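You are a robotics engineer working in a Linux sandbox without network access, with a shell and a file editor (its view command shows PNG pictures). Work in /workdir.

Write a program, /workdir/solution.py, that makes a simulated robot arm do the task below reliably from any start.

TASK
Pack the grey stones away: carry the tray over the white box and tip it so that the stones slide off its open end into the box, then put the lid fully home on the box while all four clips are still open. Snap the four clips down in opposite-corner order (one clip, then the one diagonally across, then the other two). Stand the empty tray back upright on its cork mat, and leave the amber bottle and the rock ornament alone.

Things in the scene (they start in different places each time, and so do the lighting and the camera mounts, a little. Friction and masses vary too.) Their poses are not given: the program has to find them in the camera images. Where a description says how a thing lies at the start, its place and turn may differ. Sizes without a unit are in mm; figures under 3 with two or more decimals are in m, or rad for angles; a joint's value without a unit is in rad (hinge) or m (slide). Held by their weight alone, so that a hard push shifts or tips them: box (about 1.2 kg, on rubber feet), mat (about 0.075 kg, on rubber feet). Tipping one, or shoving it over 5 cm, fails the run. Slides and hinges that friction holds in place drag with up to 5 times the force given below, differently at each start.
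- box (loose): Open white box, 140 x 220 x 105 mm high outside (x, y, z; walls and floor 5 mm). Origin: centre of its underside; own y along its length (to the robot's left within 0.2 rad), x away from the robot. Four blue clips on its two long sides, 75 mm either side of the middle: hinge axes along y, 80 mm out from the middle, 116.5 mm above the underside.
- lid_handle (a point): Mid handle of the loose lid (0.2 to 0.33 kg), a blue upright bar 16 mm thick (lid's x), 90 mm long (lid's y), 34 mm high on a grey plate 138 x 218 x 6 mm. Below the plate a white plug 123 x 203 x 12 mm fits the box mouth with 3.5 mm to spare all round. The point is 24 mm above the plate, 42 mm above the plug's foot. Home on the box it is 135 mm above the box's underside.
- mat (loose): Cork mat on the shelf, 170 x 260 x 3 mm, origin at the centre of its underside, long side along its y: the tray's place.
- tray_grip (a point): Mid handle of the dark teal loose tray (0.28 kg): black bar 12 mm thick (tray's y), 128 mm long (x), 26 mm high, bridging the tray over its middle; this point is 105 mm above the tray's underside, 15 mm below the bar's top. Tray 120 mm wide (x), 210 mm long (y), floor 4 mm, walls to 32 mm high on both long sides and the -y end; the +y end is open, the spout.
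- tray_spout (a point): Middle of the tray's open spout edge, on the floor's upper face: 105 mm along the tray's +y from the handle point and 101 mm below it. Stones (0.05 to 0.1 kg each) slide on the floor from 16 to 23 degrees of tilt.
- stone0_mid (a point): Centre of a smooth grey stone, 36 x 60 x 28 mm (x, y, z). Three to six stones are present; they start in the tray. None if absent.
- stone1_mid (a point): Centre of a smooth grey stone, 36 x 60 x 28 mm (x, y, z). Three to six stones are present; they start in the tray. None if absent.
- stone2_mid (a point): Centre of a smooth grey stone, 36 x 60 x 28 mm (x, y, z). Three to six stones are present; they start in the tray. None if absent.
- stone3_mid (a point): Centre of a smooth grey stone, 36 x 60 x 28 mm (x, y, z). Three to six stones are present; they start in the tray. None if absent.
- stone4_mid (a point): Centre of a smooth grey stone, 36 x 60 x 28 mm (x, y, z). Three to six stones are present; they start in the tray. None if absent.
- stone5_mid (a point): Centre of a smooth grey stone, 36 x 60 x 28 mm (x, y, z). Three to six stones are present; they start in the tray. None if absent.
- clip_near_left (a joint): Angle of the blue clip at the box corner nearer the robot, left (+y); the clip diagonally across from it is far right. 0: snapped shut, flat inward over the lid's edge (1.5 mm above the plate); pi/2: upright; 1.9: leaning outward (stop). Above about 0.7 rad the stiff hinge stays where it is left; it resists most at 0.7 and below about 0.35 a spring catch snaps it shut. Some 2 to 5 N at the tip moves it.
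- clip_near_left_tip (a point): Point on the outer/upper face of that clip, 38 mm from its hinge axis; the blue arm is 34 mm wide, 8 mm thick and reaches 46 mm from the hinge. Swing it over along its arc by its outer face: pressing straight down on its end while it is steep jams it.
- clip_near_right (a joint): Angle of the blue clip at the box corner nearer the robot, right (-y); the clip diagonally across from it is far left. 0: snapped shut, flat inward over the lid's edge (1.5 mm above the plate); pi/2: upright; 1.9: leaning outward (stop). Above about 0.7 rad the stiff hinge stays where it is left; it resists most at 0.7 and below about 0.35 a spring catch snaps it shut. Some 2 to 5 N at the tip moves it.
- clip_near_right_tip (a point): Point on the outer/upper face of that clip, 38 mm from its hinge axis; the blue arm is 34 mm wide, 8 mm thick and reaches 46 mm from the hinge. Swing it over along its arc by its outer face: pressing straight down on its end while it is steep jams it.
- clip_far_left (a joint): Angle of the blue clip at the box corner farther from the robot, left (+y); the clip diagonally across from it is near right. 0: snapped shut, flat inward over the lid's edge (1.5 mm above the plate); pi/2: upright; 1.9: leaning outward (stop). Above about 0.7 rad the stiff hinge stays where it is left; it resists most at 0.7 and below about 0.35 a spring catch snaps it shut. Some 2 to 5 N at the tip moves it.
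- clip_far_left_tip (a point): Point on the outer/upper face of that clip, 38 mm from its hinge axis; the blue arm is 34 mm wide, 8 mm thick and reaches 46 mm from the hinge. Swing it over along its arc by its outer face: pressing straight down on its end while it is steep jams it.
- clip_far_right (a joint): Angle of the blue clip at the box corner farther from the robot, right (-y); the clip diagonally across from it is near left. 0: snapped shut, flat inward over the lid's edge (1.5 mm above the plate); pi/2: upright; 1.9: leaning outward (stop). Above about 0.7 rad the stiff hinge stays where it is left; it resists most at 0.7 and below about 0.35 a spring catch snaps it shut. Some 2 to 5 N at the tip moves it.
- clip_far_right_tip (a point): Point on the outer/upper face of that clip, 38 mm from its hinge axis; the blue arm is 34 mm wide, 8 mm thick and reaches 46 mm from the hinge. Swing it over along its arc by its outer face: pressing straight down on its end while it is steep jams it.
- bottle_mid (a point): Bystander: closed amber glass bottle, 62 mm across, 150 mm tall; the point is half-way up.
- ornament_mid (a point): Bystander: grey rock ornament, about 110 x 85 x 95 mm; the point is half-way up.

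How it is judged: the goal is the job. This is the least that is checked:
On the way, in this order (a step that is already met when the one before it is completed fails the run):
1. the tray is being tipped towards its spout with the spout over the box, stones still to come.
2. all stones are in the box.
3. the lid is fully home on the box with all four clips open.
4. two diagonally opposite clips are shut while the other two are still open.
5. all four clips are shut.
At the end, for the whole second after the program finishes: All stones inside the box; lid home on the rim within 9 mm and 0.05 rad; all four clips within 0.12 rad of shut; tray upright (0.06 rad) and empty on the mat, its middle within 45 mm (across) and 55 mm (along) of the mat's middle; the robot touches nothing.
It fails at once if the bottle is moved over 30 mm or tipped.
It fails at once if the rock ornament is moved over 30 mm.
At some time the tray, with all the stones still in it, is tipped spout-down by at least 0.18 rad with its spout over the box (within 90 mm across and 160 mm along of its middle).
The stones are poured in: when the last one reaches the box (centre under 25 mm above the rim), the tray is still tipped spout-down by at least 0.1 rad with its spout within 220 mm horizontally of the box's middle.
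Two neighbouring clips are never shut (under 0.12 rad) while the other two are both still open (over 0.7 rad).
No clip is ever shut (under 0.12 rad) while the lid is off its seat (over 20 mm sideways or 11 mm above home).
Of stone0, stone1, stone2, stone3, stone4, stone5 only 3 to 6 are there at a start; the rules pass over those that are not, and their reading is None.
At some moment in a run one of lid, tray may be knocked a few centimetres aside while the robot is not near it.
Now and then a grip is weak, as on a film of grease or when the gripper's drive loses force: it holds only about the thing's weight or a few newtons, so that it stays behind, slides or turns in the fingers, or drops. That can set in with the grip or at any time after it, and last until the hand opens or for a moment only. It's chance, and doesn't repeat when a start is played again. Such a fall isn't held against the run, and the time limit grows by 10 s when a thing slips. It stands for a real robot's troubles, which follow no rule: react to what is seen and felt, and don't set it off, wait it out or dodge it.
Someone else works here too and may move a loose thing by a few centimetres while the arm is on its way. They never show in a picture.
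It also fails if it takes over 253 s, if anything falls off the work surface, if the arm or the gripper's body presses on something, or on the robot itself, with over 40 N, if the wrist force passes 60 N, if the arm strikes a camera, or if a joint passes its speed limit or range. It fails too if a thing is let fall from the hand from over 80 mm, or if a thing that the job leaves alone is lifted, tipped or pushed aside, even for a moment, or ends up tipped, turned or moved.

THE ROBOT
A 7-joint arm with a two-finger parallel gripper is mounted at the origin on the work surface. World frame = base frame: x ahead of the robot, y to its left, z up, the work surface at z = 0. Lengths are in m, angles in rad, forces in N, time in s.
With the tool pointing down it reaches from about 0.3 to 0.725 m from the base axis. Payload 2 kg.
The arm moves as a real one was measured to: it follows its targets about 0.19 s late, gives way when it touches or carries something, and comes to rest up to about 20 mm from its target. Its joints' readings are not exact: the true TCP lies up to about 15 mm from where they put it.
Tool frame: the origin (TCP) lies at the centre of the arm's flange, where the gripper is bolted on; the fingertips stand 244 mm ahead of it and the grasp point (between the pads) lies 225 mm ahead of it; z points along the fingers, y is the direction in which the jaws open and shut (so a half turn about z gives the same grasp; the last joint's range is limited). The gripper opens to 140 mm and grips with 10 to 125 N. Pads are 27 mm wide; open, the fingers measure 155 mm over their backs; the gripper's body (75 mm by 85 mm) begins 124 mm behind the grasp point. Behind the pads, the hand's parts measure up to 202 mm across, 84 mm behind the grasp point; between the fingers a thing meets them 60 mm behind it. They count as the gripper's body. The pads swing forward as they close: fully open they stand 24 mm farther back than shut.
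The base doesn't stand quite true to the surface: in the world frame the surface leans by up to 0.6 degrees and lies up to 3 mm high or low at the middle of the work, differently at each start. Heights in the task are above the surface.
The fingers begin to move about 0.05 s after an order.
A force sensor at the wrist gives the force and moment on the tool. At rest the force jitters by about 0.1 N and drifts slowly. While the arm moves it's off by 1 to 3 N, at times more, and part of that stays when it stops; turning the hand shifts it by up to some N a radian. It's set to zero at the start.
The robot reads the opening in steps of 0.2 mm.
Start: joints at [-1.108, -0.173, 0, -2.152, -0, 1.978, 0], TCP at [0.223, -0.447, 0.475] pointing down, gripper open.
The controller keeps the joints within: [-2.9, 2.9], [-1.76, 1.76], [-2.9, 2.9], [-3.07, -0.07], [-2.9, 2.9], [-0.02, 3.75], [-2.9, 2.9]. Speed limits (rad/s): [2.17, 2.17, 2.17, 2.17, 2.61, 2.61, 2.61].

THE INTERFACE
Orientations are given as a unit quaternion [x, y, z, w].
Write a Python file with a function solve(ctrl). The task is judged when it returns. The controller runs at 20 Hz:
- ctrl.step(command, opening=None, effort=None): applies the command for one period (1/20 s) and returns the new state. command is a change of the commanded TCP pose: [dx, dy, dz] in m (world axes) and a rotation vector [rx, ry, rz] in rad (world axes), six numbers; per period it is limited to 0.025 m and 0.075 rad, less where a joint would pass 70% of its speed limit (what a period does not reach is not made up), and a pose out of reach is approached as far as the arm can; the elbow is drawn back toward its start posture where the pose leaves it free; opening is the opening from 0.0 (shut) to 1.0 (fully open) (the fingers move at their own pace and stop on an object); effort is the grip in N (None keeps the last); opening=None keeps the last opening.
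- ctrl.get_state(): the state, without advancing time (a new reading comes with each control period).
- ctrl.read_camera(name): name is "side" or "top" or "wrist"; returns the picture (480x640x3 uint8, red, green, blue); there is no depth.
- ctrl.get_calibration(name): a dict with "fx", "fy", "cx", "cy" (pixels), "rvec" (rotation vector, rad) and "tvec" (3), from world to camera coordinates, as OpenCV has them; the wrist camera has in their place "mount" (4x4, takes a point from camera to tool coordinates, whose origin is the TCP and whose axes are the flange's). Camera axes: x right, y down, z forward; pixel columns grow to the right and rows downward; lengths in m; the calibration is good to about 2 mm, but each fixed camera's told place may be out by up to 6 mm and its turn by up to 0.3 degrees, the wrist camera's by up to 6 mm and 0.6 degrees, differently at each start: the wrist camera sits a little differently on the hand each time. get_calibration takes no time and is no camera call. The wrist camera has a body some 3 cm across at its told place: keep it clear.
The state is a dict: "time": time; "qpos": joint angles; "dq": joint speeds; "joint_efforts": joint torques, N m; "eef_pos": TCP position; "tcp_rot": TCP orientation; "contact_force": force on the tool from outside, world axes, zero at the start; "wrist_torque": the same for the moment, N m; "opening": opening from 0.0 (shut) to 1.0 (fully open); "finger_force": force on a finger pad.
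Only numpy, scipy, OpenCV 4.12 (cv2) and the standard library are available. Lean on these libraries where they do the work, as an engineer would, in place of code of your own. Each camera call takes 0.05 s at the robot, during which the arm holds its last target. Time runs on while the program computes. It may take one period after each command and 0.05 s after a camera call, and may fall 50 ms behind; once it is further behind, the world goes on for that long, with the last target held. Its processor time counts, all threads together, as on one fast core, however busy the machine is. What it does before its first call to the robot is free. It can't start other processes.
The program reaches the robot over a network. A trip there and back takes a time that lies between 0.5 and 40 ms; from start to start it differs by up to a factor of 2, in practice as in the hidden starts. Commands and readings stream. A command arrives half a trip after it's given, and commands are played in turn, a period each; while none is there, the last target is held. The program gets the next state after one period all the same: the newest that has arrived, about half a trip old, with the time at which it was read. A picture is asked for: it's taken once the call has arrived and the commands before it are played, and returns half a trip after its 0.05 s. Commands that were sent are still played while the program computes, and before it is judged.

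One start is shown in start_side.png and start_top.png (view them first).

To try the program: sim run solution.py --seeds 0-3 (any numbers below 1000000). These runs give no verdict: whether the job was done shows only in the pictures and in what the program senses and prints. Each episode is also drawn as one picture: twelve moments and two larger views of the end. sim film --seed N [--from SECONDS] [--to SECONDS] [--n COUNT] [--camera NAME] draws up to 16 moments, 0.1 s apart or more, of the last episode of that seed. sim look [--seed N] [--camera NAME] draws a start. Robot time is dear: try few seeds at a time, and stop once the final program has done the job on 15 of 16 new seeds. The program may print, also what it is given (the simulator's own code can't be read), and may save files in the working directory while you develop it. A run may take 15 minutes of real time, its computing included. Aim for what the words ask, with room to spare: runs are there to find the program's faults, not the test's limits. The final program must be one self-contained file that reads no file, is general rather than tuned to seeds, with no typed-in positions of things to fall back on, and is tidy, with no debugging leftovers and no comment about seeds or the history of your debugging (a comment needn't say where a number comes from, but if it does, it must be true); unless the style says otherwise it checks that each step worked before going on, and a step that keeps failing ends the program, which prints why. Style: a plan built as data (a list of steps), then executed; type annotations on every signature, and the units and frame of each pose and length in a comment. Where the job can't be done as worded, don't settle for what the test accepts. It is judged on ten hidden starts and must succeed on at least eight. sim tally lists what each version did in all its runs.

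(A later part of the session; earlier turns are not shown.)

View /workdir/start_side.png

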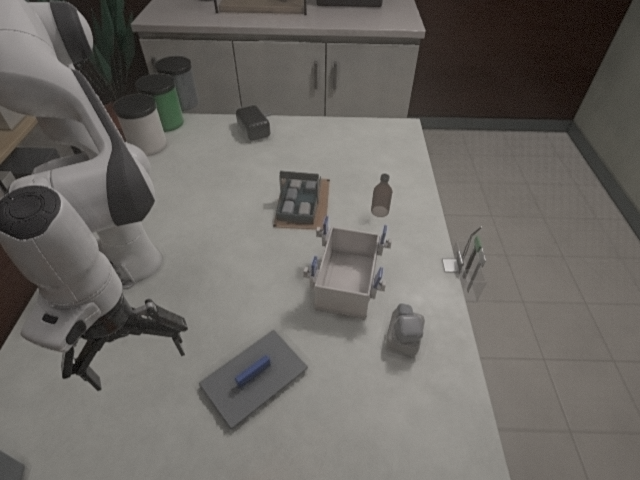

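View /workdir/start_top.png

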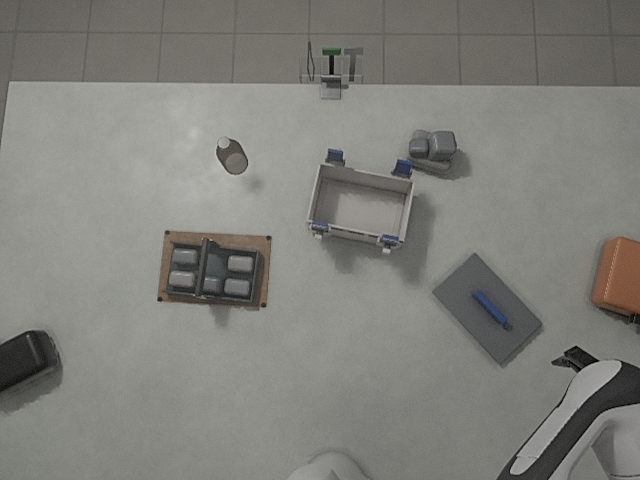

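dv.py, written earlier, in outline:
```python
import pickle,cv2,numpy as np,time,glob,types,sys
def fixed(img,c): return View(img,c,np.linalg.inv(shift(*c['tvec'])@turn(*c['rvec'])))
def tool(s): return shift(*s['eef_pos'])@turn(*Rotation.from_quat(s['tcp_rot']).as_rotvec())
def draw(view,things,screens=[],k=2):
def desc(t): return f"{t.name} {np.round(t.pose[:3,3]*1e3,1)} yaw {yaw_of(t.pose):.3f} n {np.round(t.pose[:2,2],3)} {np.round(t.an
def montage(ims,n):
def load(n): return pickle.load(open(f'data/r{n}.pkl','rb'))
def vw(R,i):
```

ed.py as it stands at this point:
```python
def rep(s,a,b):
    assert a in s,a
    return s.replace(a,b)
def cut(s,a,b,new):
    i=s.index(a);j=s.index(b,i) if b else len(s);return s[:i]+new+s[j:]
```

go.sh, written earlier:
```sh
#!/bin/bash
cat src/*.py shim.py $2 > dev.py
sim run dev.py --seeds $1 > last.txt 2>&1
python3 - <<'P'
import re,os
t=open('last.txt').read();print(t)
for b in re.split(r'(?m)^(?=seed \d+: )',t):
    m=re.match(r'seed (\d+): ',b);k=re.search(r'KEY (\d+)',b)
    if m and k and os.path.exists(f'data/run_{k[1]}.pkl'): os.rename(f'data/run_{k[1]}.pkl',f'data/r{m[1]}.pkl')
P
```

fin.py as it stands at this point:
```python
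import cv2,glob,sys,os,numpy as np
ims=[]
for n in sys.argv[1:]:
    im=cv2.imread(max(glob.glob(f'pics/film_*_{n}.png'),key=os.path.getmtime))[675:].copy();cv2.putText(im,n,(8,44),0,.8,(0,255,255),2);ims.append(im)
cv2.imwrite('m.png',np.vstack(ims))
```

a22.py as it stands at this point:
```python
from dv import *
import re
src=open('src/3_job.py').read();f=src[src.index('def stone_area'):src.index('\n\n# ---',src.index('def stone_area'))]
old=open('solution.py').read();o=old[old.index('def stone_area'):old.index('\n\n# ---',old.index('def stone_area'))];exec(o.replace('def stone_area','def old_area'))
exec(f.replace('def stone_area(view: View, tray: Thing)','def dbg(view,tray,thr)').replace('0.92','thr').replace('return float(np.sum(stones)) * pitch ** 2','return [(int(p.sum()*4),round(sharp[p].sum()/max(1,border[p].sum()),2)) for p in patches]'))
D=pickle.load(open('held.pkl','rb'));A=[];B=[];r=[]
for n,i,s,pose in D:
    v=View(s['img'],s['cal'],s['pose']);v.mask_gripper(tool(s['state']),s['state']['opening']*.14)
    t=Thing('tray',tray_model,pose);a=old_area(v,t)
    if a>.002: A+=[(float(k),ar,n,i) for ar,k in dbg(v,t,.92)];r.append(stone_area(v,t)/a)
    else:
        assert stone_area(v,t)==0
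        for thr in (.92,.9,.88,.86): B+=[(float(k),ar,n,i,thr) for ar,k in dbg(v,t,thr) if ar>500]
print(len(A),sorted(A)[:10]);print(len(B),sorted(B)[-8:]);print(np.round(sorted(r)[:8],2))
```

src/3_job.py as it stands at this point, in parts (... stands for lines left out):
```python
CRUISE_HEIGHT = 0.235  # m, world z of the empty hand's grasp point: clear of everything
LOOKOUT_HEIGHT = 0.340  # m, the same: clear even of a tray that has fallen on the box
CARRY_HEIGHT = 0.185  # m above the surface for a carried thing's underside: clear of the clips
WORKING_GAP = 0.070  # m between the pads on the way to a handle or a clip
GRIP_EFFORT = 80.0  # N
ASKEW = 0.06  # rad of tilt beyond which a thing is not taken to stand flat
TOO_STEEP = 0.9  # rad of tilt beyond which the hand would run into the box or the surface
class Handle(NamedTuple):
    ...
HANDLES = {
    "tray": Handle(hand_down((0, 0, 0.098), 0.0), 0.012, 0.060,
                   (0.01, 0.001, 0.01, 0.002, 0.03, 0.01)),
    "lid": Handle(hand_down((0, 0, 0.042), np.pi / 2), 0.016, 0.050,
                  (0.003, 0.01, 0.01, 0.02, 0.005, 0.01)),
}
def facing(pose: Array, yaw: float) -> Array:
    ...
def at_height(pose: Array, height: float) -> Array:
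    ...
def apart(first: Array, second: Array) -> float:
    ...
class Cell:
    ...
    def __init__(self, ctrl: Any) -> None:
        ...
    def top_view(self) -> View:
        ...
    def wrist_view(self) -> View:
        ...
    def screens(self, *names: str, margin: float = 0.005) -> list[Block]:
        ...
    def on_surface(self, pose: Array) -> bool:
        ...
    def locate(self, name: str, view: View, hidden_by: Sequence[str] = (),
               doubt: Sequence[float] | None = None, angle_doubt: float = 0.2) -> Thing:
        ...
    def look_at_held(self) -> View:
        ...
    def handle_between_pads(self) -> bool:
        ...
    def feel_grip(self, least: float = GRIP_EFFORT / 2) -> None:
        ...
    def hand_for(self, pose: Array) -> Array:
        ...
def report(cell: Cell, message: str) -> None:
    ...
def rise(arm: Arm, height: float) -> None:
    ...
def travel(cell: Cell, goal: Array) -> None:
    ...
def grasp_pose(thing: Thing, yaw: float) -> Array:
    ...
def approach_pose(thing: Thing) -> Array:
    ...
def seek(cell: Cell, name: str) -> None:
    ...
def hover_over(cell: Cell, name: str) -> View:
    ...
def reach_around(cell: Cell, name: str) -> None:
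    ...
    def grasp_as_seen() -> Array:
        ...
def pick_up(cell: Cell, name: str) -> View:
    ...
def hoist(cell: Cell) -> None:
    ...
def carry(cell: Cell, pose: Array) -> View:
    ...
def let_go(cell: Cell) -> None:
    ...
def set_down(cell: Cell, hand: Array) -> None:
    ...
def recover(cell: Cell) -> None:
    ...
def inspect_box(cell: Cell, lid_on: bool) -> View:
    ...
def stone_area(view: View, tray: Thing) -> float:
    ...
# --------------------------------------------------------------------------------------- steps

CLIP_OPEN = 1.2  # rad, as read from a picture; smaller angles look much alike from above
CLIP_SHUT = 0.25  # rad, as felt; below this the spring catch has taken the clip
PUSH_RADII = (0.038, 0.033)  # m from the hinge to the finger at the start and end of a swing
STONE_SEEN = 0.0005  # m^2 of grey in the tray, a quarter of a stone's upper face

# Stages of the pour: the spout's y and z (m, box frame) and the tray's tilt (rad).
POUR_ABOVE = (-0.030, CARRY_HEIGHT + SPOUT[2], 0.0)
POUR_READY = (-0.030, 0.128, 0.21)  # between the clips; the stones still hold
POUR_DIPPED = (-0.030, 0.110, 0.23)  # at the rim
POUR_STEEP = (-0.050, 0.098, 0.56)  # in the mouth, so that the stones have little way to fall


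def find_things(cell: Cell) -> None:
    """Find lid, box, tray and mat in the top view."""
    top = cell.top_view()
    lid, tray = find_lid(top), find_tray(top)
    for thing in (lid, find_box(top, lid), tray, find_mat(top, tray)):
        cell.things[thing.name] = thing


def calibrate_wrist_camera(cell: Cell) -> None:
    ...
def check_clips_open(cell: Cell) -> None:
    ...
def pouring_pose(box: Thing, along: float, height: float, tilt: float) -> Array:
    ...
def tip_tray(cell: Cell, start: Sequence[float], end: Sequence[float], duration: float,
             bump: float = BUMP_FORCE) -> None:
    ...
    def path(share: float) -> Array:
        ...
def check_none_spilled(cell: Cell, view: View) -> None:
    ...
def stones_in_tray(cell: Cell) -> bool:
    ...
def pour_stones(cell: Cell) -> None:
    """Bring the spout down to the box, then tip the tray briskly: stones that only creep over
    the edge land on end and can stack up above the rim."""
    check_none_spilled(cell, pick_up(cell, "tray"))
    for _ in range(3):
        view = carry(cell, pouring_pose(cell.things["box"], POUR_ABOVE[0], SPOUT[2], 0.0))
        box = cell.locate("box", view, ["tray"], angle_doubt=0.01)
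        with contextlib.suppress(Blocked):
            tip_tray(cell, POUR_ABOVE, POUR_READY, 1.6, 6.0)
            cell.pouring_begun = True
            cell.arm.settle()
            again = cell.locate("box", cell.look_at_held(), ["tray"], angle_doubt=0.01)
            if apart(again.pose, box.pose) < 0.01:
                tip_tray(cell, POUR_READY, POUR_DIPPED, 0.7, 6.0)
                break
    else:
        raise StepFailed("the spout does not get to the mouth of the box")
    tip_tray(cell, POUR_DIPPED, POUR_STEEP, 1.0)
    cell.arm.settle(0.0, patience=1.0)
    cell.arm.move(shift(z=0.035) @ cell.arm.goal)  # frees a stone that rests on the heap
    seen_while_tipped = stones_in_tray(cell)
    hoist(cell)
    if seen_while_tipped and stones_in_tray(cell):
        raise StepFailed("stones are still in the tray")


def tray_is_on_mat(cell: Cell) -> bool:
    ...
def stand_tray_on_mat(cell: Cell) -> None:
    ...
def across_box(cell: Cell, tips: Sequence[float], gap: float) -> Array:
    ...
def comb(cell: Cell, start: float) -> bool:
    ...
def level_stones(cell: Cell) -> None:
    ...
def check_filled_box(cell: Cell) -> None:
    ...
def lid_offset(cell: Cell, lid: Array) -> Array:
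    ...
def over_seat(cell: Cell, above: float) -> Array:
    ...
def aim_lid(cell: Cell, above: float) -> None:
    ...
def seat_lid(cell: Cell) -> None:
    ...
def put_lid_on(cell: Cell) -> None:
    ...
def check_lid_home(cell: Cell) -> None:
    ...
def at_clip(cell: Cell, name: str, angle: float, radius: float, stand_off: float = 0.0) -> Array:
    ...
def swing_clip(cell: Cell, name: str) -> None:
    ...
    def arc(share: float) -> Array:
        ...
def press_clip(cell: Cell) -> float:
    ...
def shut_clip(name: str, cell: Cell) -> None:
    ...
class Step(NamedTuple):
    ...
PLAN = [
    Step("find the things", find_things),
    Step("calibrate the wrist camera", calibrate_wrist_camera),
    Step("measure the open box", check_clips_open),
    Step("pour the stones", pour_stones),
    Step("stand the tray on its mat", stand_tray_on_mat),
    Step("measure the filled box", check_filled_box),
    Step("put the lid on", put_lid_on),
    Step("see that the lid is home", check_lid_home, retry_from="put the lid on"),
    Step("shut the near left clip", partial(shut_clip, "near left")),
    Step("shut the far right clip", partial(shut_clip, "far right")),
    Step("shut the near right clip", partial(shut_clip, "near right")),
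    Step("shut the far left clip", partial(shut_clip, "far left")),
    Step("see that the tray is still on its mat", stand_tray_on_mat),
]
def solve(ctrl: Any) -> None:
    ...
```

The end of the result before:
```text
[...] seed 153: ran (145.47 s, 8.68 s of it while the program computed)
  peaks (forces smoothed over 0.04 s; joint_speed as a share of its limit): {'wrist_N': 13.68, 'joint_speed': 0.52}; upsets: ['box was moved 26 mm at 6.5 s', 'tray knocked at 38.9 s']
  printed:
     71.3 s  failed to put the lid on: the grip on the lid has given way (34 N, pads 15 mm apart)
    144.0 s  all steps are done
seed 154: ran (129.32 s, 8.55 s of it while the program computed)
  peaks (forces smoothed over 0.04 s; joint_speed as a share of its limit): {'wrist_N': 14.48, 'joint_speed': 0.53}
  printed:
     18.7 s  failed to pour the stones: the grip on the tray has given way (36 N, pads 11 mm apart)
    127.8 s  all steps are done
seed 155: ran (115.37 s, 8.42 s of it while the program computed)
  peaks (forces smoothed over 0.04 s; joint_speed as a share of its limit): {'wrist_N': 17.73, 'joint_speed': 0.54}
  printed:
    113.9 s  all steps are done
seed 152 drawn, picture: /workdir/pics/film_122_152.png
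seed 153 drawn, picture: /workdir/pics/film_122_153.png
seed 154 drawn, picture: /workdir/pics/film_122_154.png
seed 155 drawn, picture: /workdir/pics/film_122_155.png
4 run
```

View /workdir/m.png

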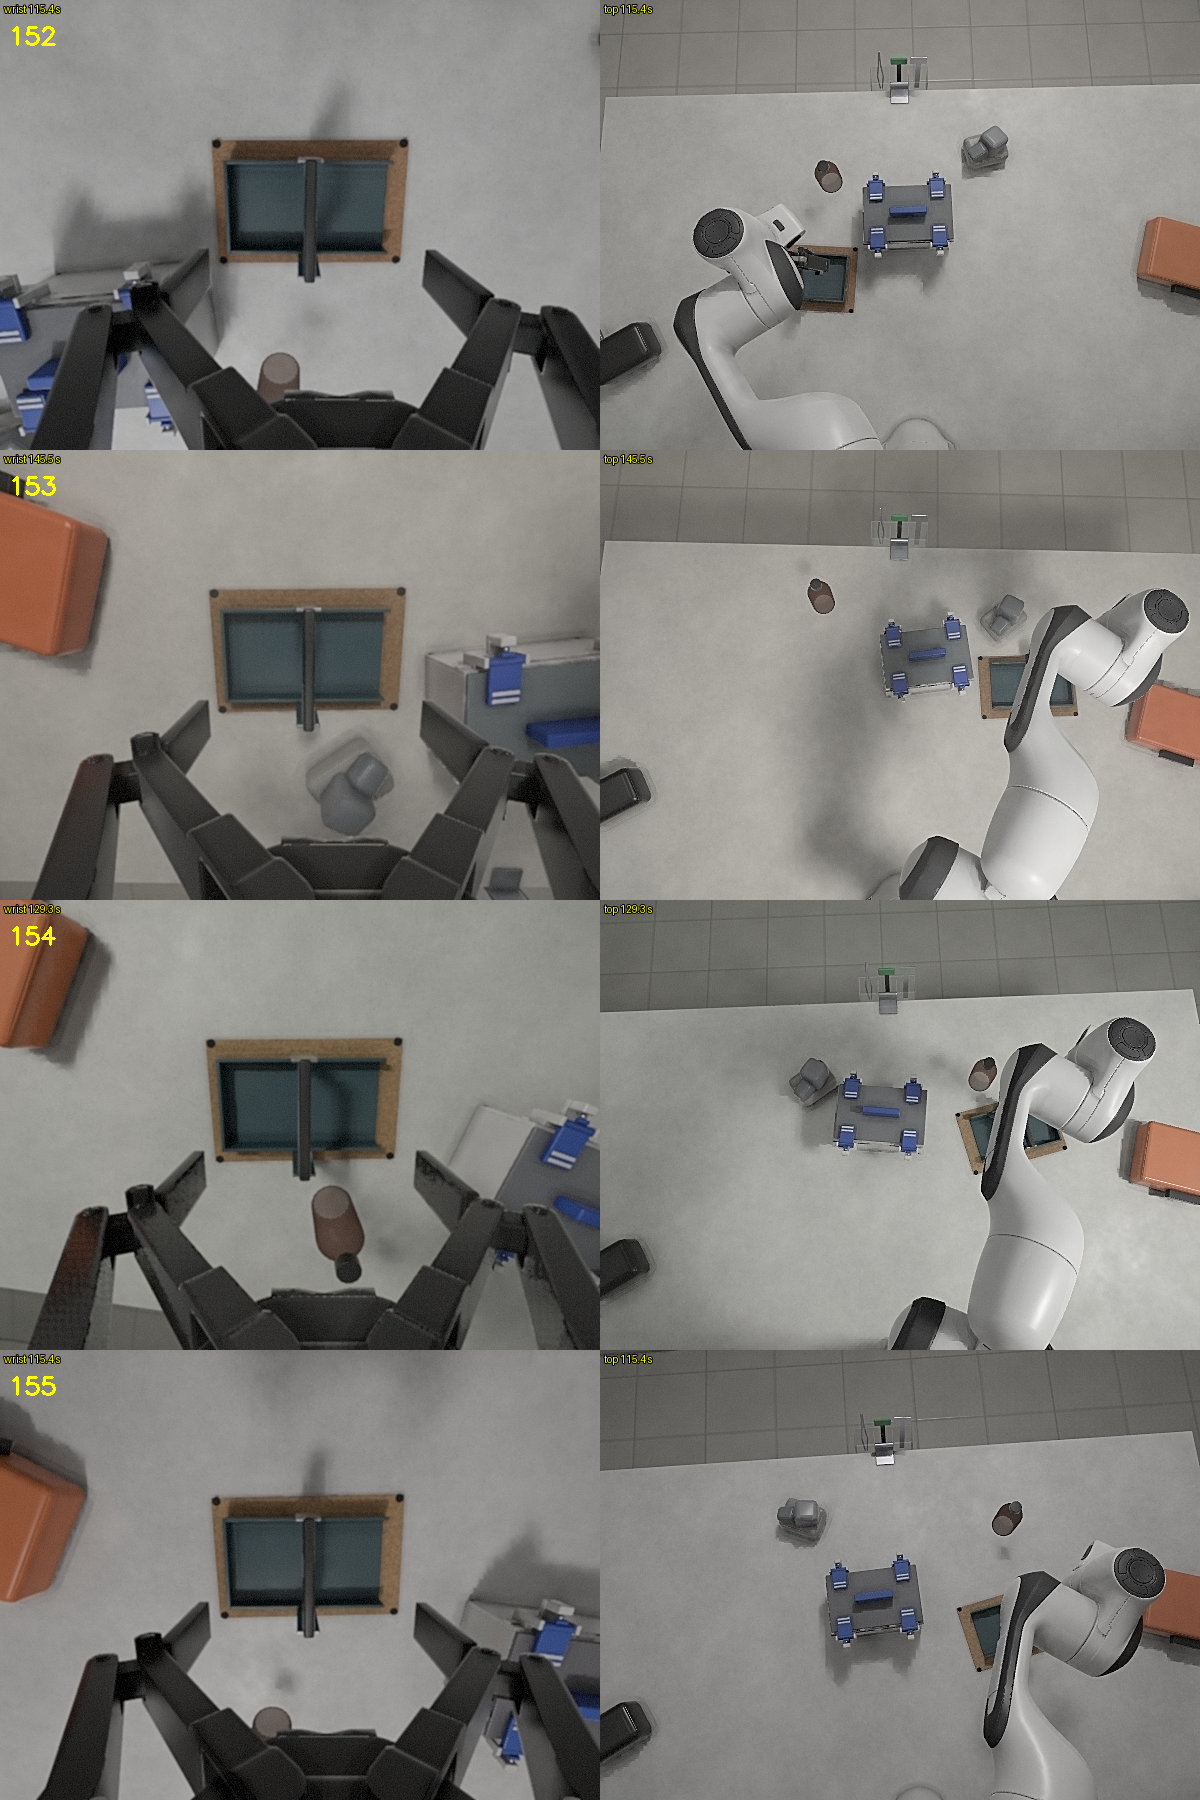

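```bash
cd /workdir && md5sum solution.py; sim tally | tail -14 | cut -c1-220; grep -n -i "seed\|dbg\|debug\|todo\|\bopen(" solution.py; python3 - <<'P'
import ast,re,cv2,glob,os,numpy as np
src=open('solution.py').read();t=ast.parse(src)
for n in ast.walk(t):
    if isinstance(n,ast.FunctionDef):
        if n.returns is None: print('noret',n.name)
        for a in n.args.args+n.args.kwonlyargs+[x for x in (n.args.vararg,n.args.kwarg) if x]:
            if a.annotation is None and a.arg!='self': print('noann',n.name,a.arg)
        if len(re.findall(r'\b'+n.name+r'\b',src))<2: print('unused fn',n.name)
for m in set(re.findall(r'(?m)^([A-Z_]+) =',src)):
    if len(re.findall(r'\b'+m+r'\b',src))<2: print('unused',m)
print('static ok',src.count('\n'))
ims=[]
for n in range(140,156):
    im=cv2.imread(max(glob.glob(f'pics/film_*_{n}.png'),key=os.path.getmtime),0)
    a,b=im[50:215,100:220],im[500:665,1000:1120]
    o=cv2.resize(np.dstack([b,b,a]),None,fx=2,fy=2,interpolation=cv2.INTER_CUBIC);cv2.putText(o,str(n),(4,320),0,.6,(0,0,0),2);ims.append(o)
cv2.imwrite('m.png',np.vstack([np.hstack(ims[:8]),np.hstack(ims[8:])]))
P
```

View /workdir/m.png

```text
0a907b1c6c4ffc196be87afa7acfb03b  solution.py
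versions 1-14: 43 runs
version 15, dev.py: 2 runs, on seeds 104-105; peak wrist force 9 N, highest fall 39 mm, largest shift of a thing to be left alone 0 mm
version 16, solution.py: 8 runs, on seeds 108-115; peak wrist force 14 N, highest fall 48 mm, largest shift of a thing to be left alone 0 mm
version 17, dev.py: 1 runs, on seeds 115; peak wrist force 0 N, highest fall 0 mm, largest shift of a thing to be left alone 0 mm
version 18, snap.py: 20 runs, on seeds 200-219; peak wrist force 0 N, highest fall 0 mm, largest shift of a thing to be left alone 0 mm
version 19, dev.py: 1 runs, on seeds 114; peak wrist force 11 N, highest fall 38 mm, largest shift of a thing to be left alone 0 mm
version 20, solution.py: 12 runs, on seeds 116-127; peak wrist force 15 N, highest fall 46 mm, largest shift of a thing to be left alone 3 mm
version 21, dev.py: 1 runs, on seeds 127; peak wrist force 11 N, highest fall 0 mm, largest shift of a thing to be left alone 0 mm
version 22, dev.py: 2 runs, on seeds 114,127; peak wrist force 18 N, highest fall 0 mm, largest shift of a thing to be left alone 0 mm
version 23, solution.py: 12 runs, on seeds 128-139; peak wrist force 18 N, highest fall 52 mm, largest shift of a thing to be left alone 0 mm
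version 24, dev.py: 2 runs, on seeds 136-137; peak wrist force 6 N, highest fall 0 mm, largest shift of a thing to be left alone 0 mm
version 25, dev.py: 2 runs, on seeds 136-137; peak wrist force 6 N, highest fall 0 mm, largest shift of a thing to be left alone 0 mm
version 26, solution.py as it stands: 16 runs, on seeds 140-155; peak wrist force 18 N, highest fall 52 mm, largest shift of a thing to be left alone 0 mm
static ok 1408
```

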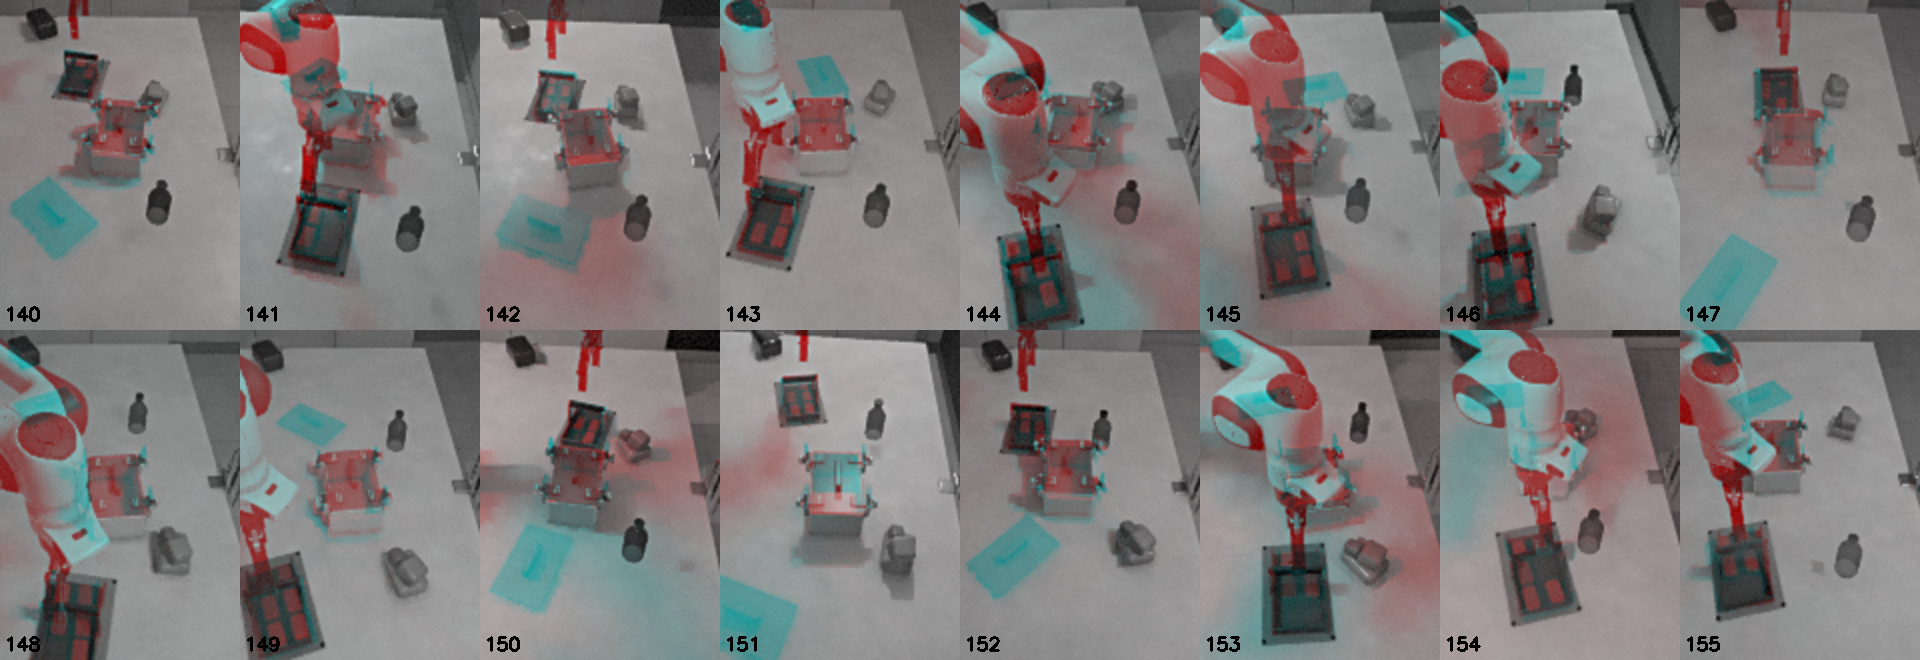

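```bash
cd /workdir && sim tally --help 2>&1 | head; python3 - <<'P'
import subprocess,cv2,numpy as np
ims=[]
for n in range(116,128):
    p=subprocess.run(f'sim film --seed {n} --n 2 --camera side'.split(),capture_output=True,text=True).stdout.split()[-1]
    im=cv2.imread(p,0);w=im.shape[1]//2;a,b=im[:,:w],im[:,w:]
    o=cv2.resize(np.dstack([b,b,a])[140:390,270:430],None,fx=2,fy=2,interpolation=cv2.INTER_CUBIC);cv2.putText(o,str(n),(4,490),0,.6,(0,0,0),2);ims.append(o)
cv2.imwrite('m.png',np.vstack([np.hstack(ims[:6]),np.hstack(ims[6:])]))
P
```

View /workdir/m.png

```text
usage: sim tally [-h] [program]

positional arguments:
  program

options:
  -h, --help  show this help message and exit
```

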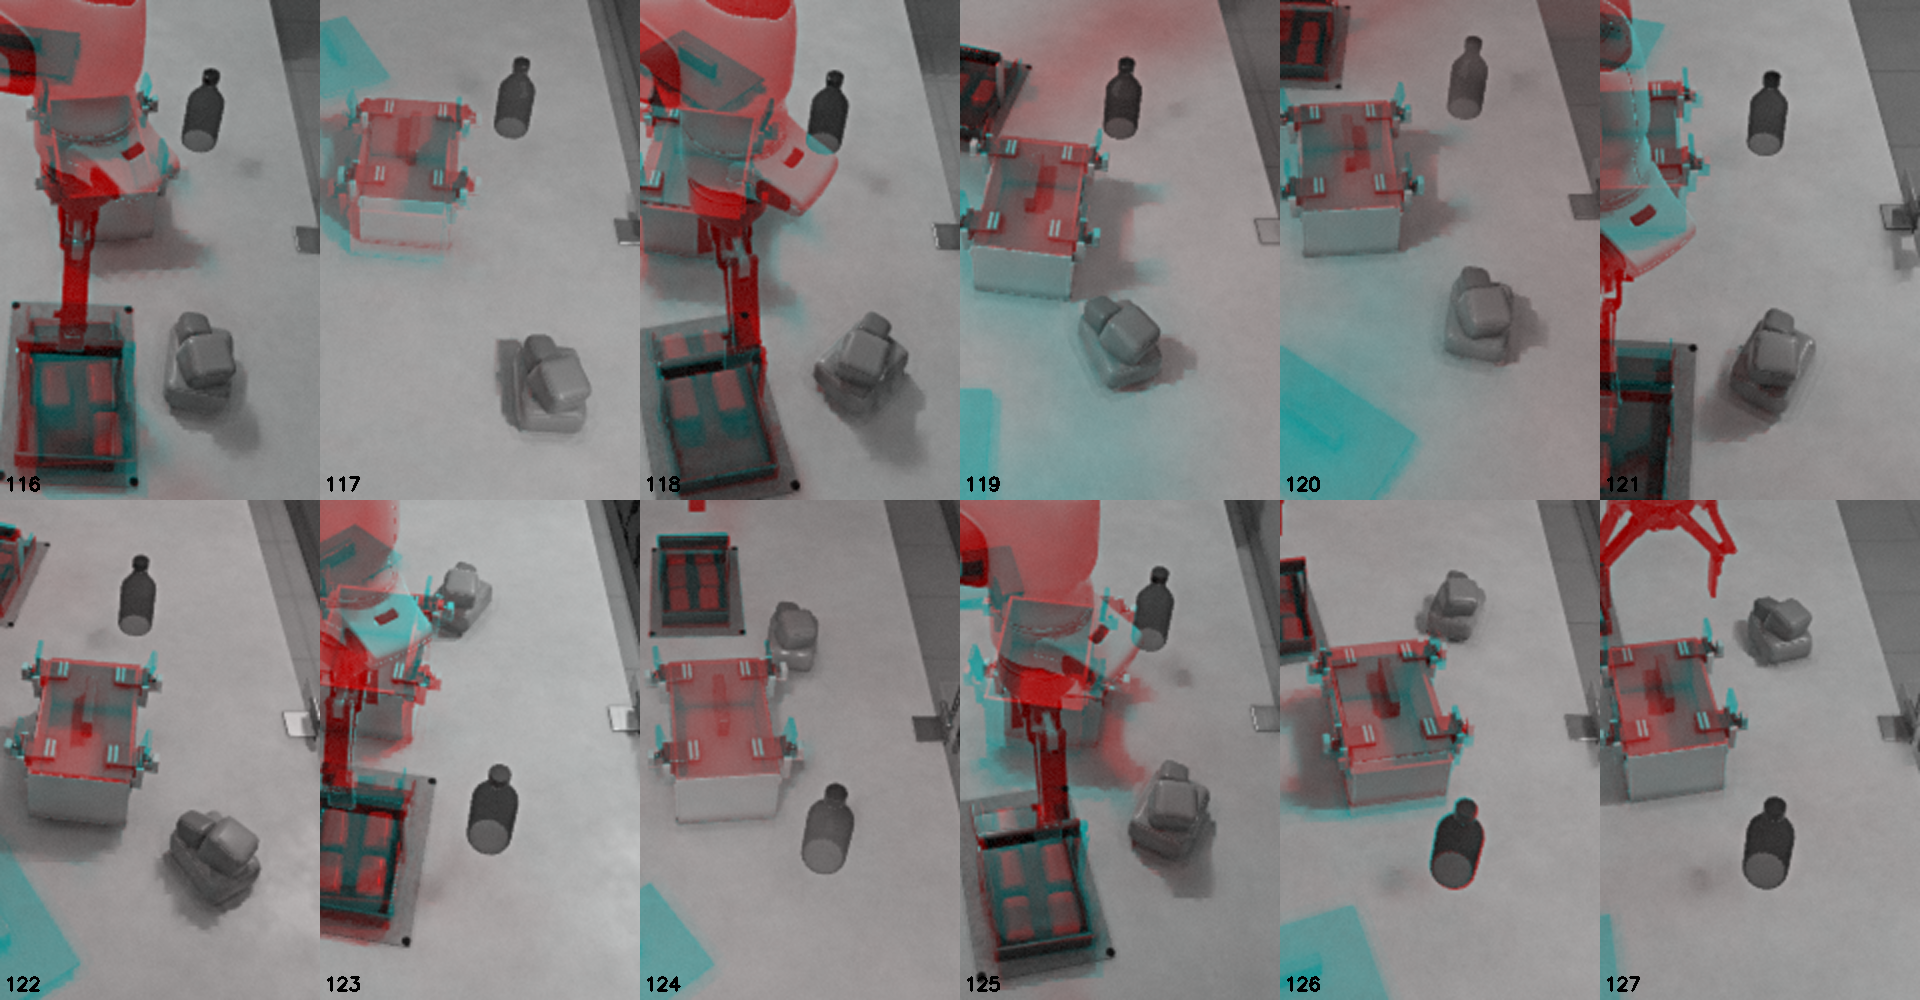

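```bash
cd /workdir && python3 - <<'P'
import subprocess,cv2,numpy as np
ims=[]
for t0,t1 in ((0,21),(21,22.2),(22.2,47),(47,115)):
    p=subprocess.run(f'sim film --seed 126 --n 2 --from {t0} --to {t1} --camera side'.split(),capture_output=True,text=True).stdout.split()[-1]
    im=cv2.imread(p,0);w=im.shape[1]//2;a,b=im[:,:w],im[:,w:]
    o=cv2.resize(np.dstack([b,b,a])[60:420,200:430],None,fx=2,fy=2,interpolation=cv2.INTER_CUBIC);cv2.putText(o,f'{t0}-{t1}',(300,700),0,.7,(0,0,0),2);ims.append(o)
cv2.imwrite('m.png',np.hstack(ims))
P
```

View /workdir/m.png

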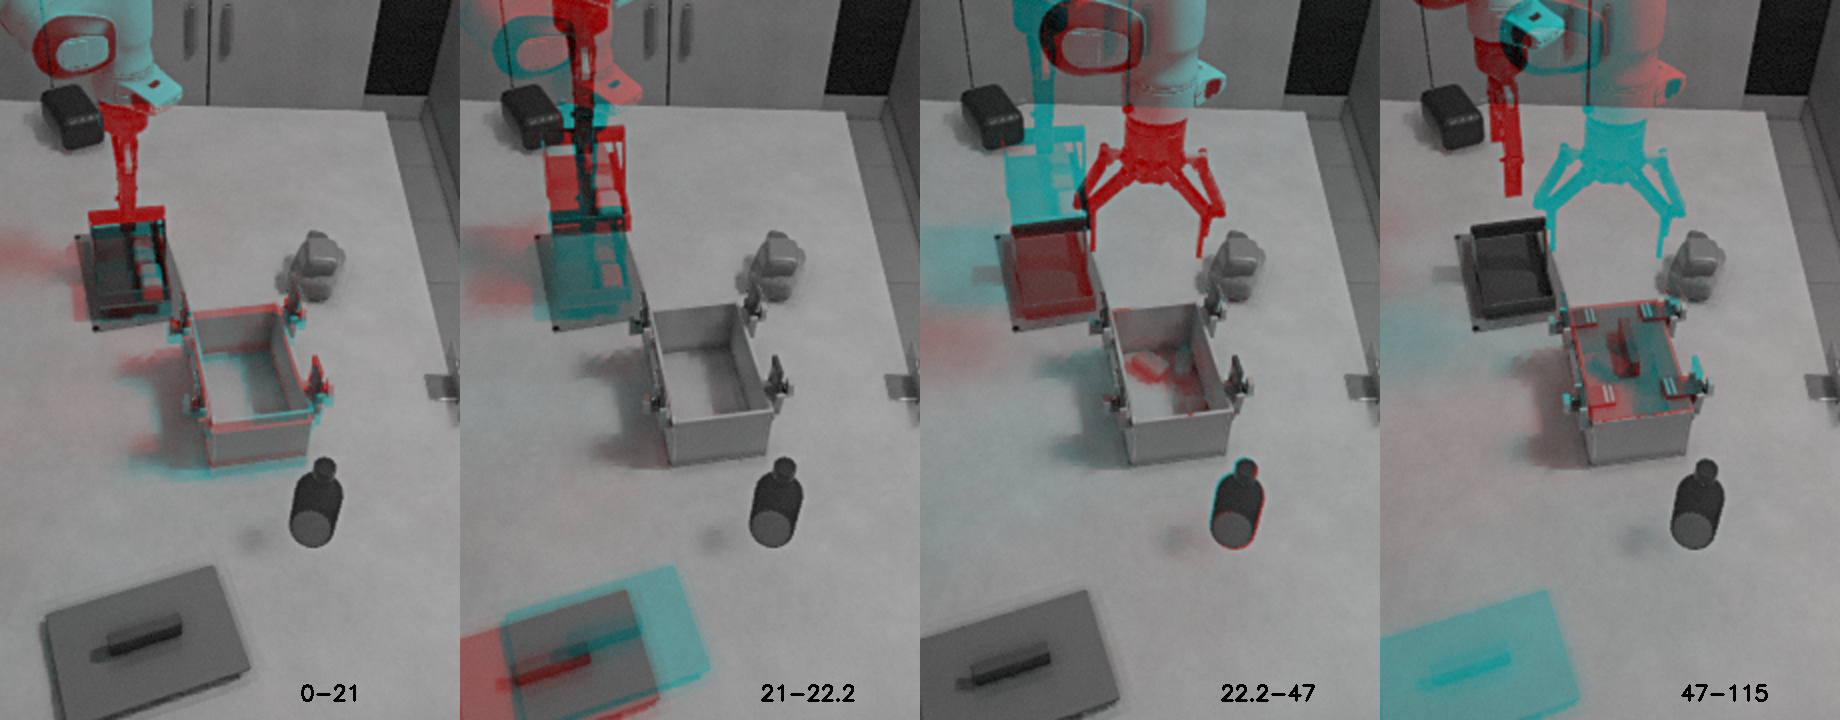

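```bash
cd /workdir && cp $(sim film --seed 126 --from 28.5 --to 33 --n 16 --camera side | awk '{print $2}') m0.png; python3 - <<'P'
from dv import *
im=cv2.imread('m0.png');montage([cv2.resize(im[r*225+60:r*225+175,c*300+120:c*300+210],None,fx=2.7,fy=2.7,interpolation=cv2.INTER_CUBIC) for r in range(4) for c in range(4)],8)
S=[(f,pickle.load(open(f,'rb'))) for f in glob.glob('tops/*.pkl')]
for i in range(14):
    d=pickle.load(open(f'data/s{i}.pkl','rb'));S.append((i,(d['img']['top'],d['cal']['top'])))
for n in (104,105,114,115,127,136,137): s=load(n)['shots'][0];S.append((n,(s['img'],s['cal'])))
out=[]
for n,(im,c) in S:
    top=fixed(im,c);b=find_box(top,find_lid(top))
    m=(cv2.GaussianBlur(top.channel('cork'),(0,0),1.)>9).astype(np.uint8);k,l,st,ce=cv2.connectedComponentsWithStats(m)
    P=[(top.on_plane(ce[j:j+1],.045)[0]) for j in range(1,k) if 350<st[j,4]<1400 and max(st[j,2:4])<50]
    P=[p for p in P if .62<p[0]<.87 and abs(p[1])<.5]
    if P: out.append((n,np.round(transform(np.linalg.inv(b.pose),max(P,key=lambda p:p[0]))[:2]*1e3)))
print(len(S),len(out))
for o in sorted([o for o in out if o[1][1]<0],key=lambda o:o[1][0]): print(o)
P
```

View /workdir/m.png

```text
41 39
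(8, array([  43., -278.]))
('tops/558071.pkl', array([  66., -357.]))
('tops/538986.pkl', array([  88., -175.]))
(136, array([ 110., -224.]))
('tops/411085.pkl', array([ 111., -172.]))
(137, array([ 128., -164.]))
(9, array([ 129., -172.]))
('tops/203500.pkl', array([ 130., -279.]))
(104, array([ 132., -236.]))
(5, array([ 141., -143.]))
(115, array([ 156., -293.]))
(10, array([ 171., -257.]))
(0, array([ 176., -218.]))
(7, array([ 205., -150.]))
('tops/10544.pkl', array([ 212., -332.]))
(114, array([ 229., -262.]))
('tops/72184.pkl', array([ 232., -236.]))
(2, array([ 232., -339.]))
(4, array([ 239., -303.]))
```

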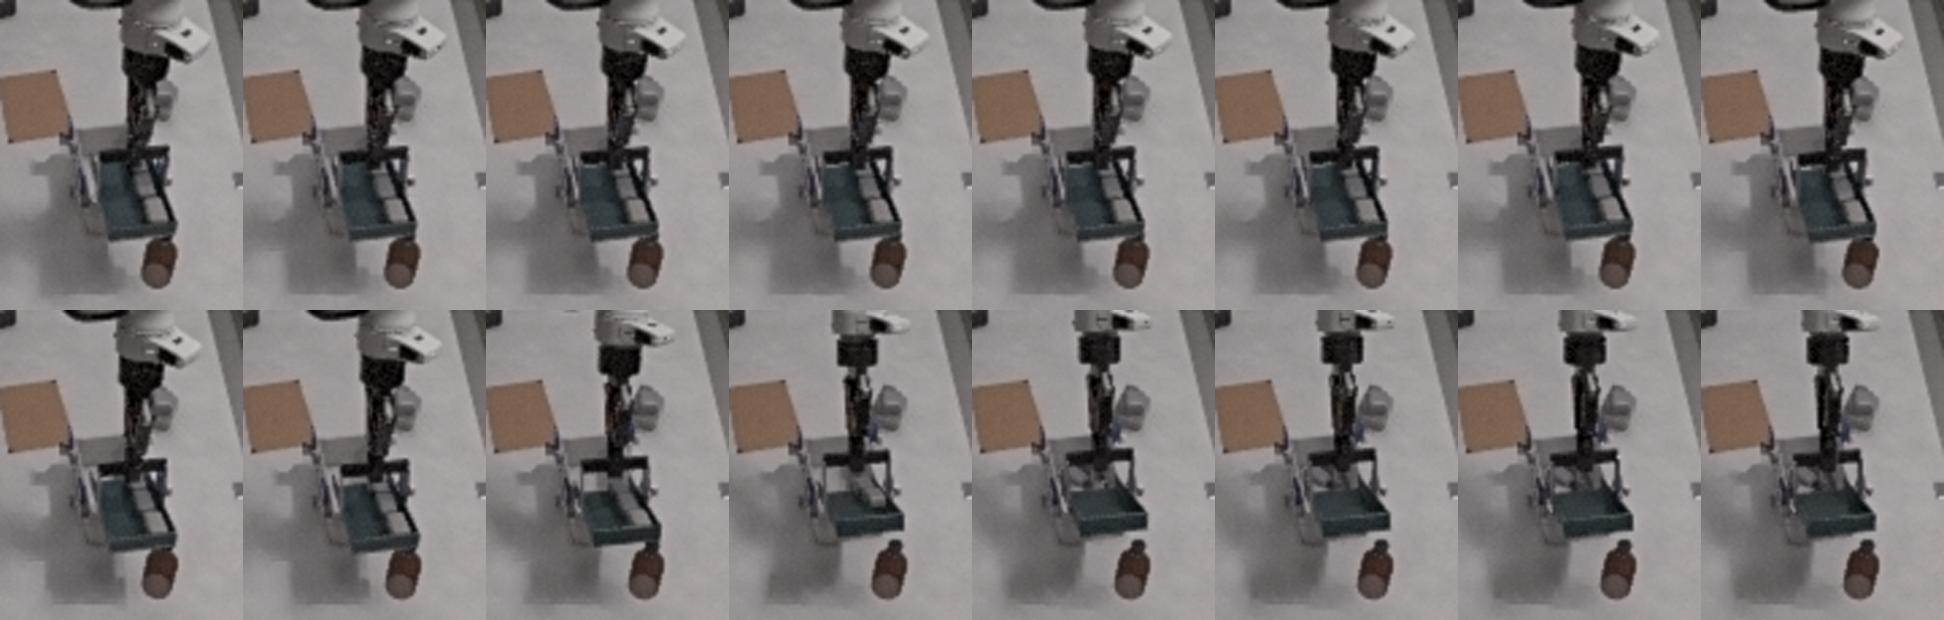

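```bash
cd /workdir && sim tally | cut -c1-200 | head -20; python3 - <<'P'
from ed import *
p='src/3_job.py';s=open(p).read()
s=cut(s,"# Stages of the pour","\n\ndef find_things",'''# Stages of the pour: the spout's y and z (m, box frame) and the tray's tilt (rad). All the way,
# the end of the tray that overhangs the box stays higher than a bottle standing there.
POUR_ABOVE = (-0.020, CARRY_HEIGHT + SPOUT[2], 0.0)
POUR_READY = (-0.020, 0.138, 0.22)  # between the clips; the stones still hold
POUR_STEEP = (-0.040, 0.098, 0.56)  # in the mouth, so that the stones have little way to fall
''')
s=rep(s,"""                tip_tray(cell, POUR_READY, POUR_DIPPED, 0.7, 6.0)
""","")
s=rep(s,"tip_tray(cell, POUR_DIPPED, POUR_STEEP, 1.0)","tip_tray(cell, POUR_READY, POUR_STEEP, 1.0)")
open(p,'w').write(s)
P
cat > a27.py <<'P'
from dv import *
for n in sys.argv[1:]:
    R=load(n);F={f[:2]:f for f in R['fits']}
    i=[i for (i,m) in F if m=='box' and (i,'tray') in F and i>2][1];s=R['shots'][i]['state']
    rel=np.linalg.inv(tool(s))@F[i,'tray'][2];Bi=np.linalg.inv(upright(F[i,'box'][2],.105));rows=[]
    for st,_,_ in R['log']:
        if s['time']-2<st['time']<s['time']+6.5:
            T=Bi@tool(st)@rel;sp=transform(T,np.array(SPOUT));t=-np.arctan2(T[2,1],T[1,1])
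            rows.append((st['time']-s['time'],*sp*1e3,t,1e3*(sp[2]-.004+(sp[1]+.15)*np.tan(t)),*st['contact_force']))
    r=np.array(rows);print(n,'lowest underside at y=-150:',r[r[:,5].argmin()].round(2),'| spout x range when z<112',r[r[:,3]<112,1].min().round(1),r[r[:,3]<112,1].max().round(1),'min z',r[:,3].min().round(1))
P
python3 a27.py 7 8 9 104 105
echo 'PLAN[:]=PLAN[:4]' > p.py; ./go.sh 126 p.py | grep -v "done: [fcm]"; ./go.sh 104-105 p.py | grep -v "done: [fcm]"; python3 a27.py 126 104 105; sim tally | tail -2
```

```text
versions 1-14: 43 runs
version 15, dev.py: 2 runs, on seeds 104-105; peak wrist force 9 N, highest fall 39 mm, largest shift of a thing to be left alone 0 mm
version 16, solution.py: 8 runs, on seeds 108-115; peak wrist force 14 N, highest fall 48 mm, largest shift of a thing to be left alone 0 mm
version 17, dev.py: 1 runs, on seeds 115; peak wrist force 0 N, highest fall 0 mm, largest shift of a thing to be left alone 0 mm
version 18, snap.py: 20 runs, on seeds 200-219; peak wrist force 0 N, highest fall 0 mm, largest shift of a thing to be left alone 0 mm
version 19, dev.py: 1 runs, on seeds 114; peak wrist force 11 N, highest fall 38 mm, largest shift of a thing to be left alone 0 mm
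version 20, solution.py: 12 runs, on seeds 116-127; peak wrist force 15 N, highest fall 46 mm, largest shift of a thing to be left alone 3 mm
version 21, dev.py: 1 runs, on seeds 127; peak wrist force 11 N, highest fall 0 mm, largest shift of a thing to be left alone 0 mm
version 22, dev.py: 2 runs, on seeds 114,127; peak wrist force 18 N, highest fall 0 mm, largest shift of a thing to be left alone 0 mm
version 23, solution.py: 12 runs, on seeds 128-139; peak wrist force 18 N, highest fall 52 mm, largest shift of a thing to be left alone 0 mm
version 24, dev.py: 2 runs, on seeds 136-137; peak wrist force 6 N, highest fall 0 mm, largest shift of a thing to be left alone 0 mm
version 25, dev.py: 2 runs, on seeds 136-137; peak wrist force 6 N, highest fall 0 mm, largest shift of a thing to be left alone 0 mm
version 26, solution.py as it stands: 16 runs, on seeds 140-155; peak wrist force 18 N, highest fall 52 mm, largest shift of a thing to be left alone 0 mm
7 lowest underside at y=-150: [  1.6   -1.99 -29.58 108.48   0.23 132.8   -0.74   0.3   -7.9 ] | spout x range when z<112 -3.2 5.8 min z 95.7
8 lowest underside at y=-150: [  1.58  -0.19 -29.88 108.59   0.23 132.57   2.37   0.66  -4.94] | spout x range when z<112 -2.3 6.9 min z 98.8
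9 lowest underside at y=-150: [  1.63  -1.76 -29.01 110.31   0.23 134.99  -1.1    0.78  -5.66] | spout x range when z<112 -1.8 7.5 min z 93.9
104 lowest underside at y=-150: [  1.54   0.02 -29.84 108.64   0.23 132.7   -0.62   0.84  -7.31] | spout x range when z<112 -2.5 7.4 min z 95.4
105 lowest underside at y=-150: [  1.89  -0.24 -29.13 108.24   0.23 132.48  -1.83  -0.03  -7.74] | spout x range when z<112 -2.9 7.3 min z 96.3
seed 126: ran (35.76 s, 5.26 s of it while the program computed)
  peaks (forces smoothed over 0.04 s; joint_speed as a share of its limit): {'wrist_N': 6.07, 'joint_speed': 0.36}; upsets: ['box was moved 18 mm at 9.4 s', 'lid knocked at 21.3 s']
  printed:
     34.5 s  done: pour the stones
     34.5 s  all steps are done
    KEY 192898
seed 126 drawn, picture: /workdir/pics/film_123_126.png
1 run

seed 104: ran (45.33 s, 5.27 s of it while the program computed)
  peaks (forces smoothed over 0.04 s; joint_speed as a share of its limit): {'wrist_N': 19.21, 'joint_speed': 0.32}; upsets: ['lid knocked at 26.2 s']
  printed:
     20.1 s  failed to pour the stones: the grip on the tray has given way (39 N, pads 11 mm apart)
     44.0 s  done: pour the stones
     44.0 s  all steps are done
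    KEY 37246
seed 105: ran (33.72 s, 4.97 s of it while the program computed)
  peaks (forces smoothed over 0.04 s; joint_speed as a share of its limit): {'wrist_N': 8.66, 'joint_speed': 0.54}; upsets: ['lid knocked at 26.2 s']
  printed:
     32.4 s  done: pour the stones
     32.4 s  all steps are done
    KEY 182208
seed 104 drawn, picture: /workdir/pics/film_125_104.png
seed 105 drawn, picture: /workdir/pics/film_125_105.png
2 run

126 lowest underside at y=-150: [ -0.2   -3.46 -18.45 135.64   0.21 160.09   0.12   0.07  -4.61] | spout x range when z<112 -1.6 3.4 min z 95.1
104 lowest underside at y=-150: [ -0.11  -1.7  -19.52 134.42   0.21 158.77  -0.47   0.91  -6.95] | spout x range when z<112 -3.6 5.7 min z 99.7
105 lowest underside at y=-150: [  2.07  -2.32 -35.58  92.59   0.55 158.89  -1.96   0.16  -7.18] | spout x range when z<112 -2.8 7.2 min z 92.6
version 26, solution.py as it stands: 16 runs, on seeds 140-155; peak wrist force 18 N, highest fall 52 mm, largest shift of a thing to be left alone 0 mm
version 27, dev.py: 3 runs, on seeds 104-105,126; peak wrist force 19 N, highest fall 45 mm, largest shift of a thing to be left alone 0 mm
```

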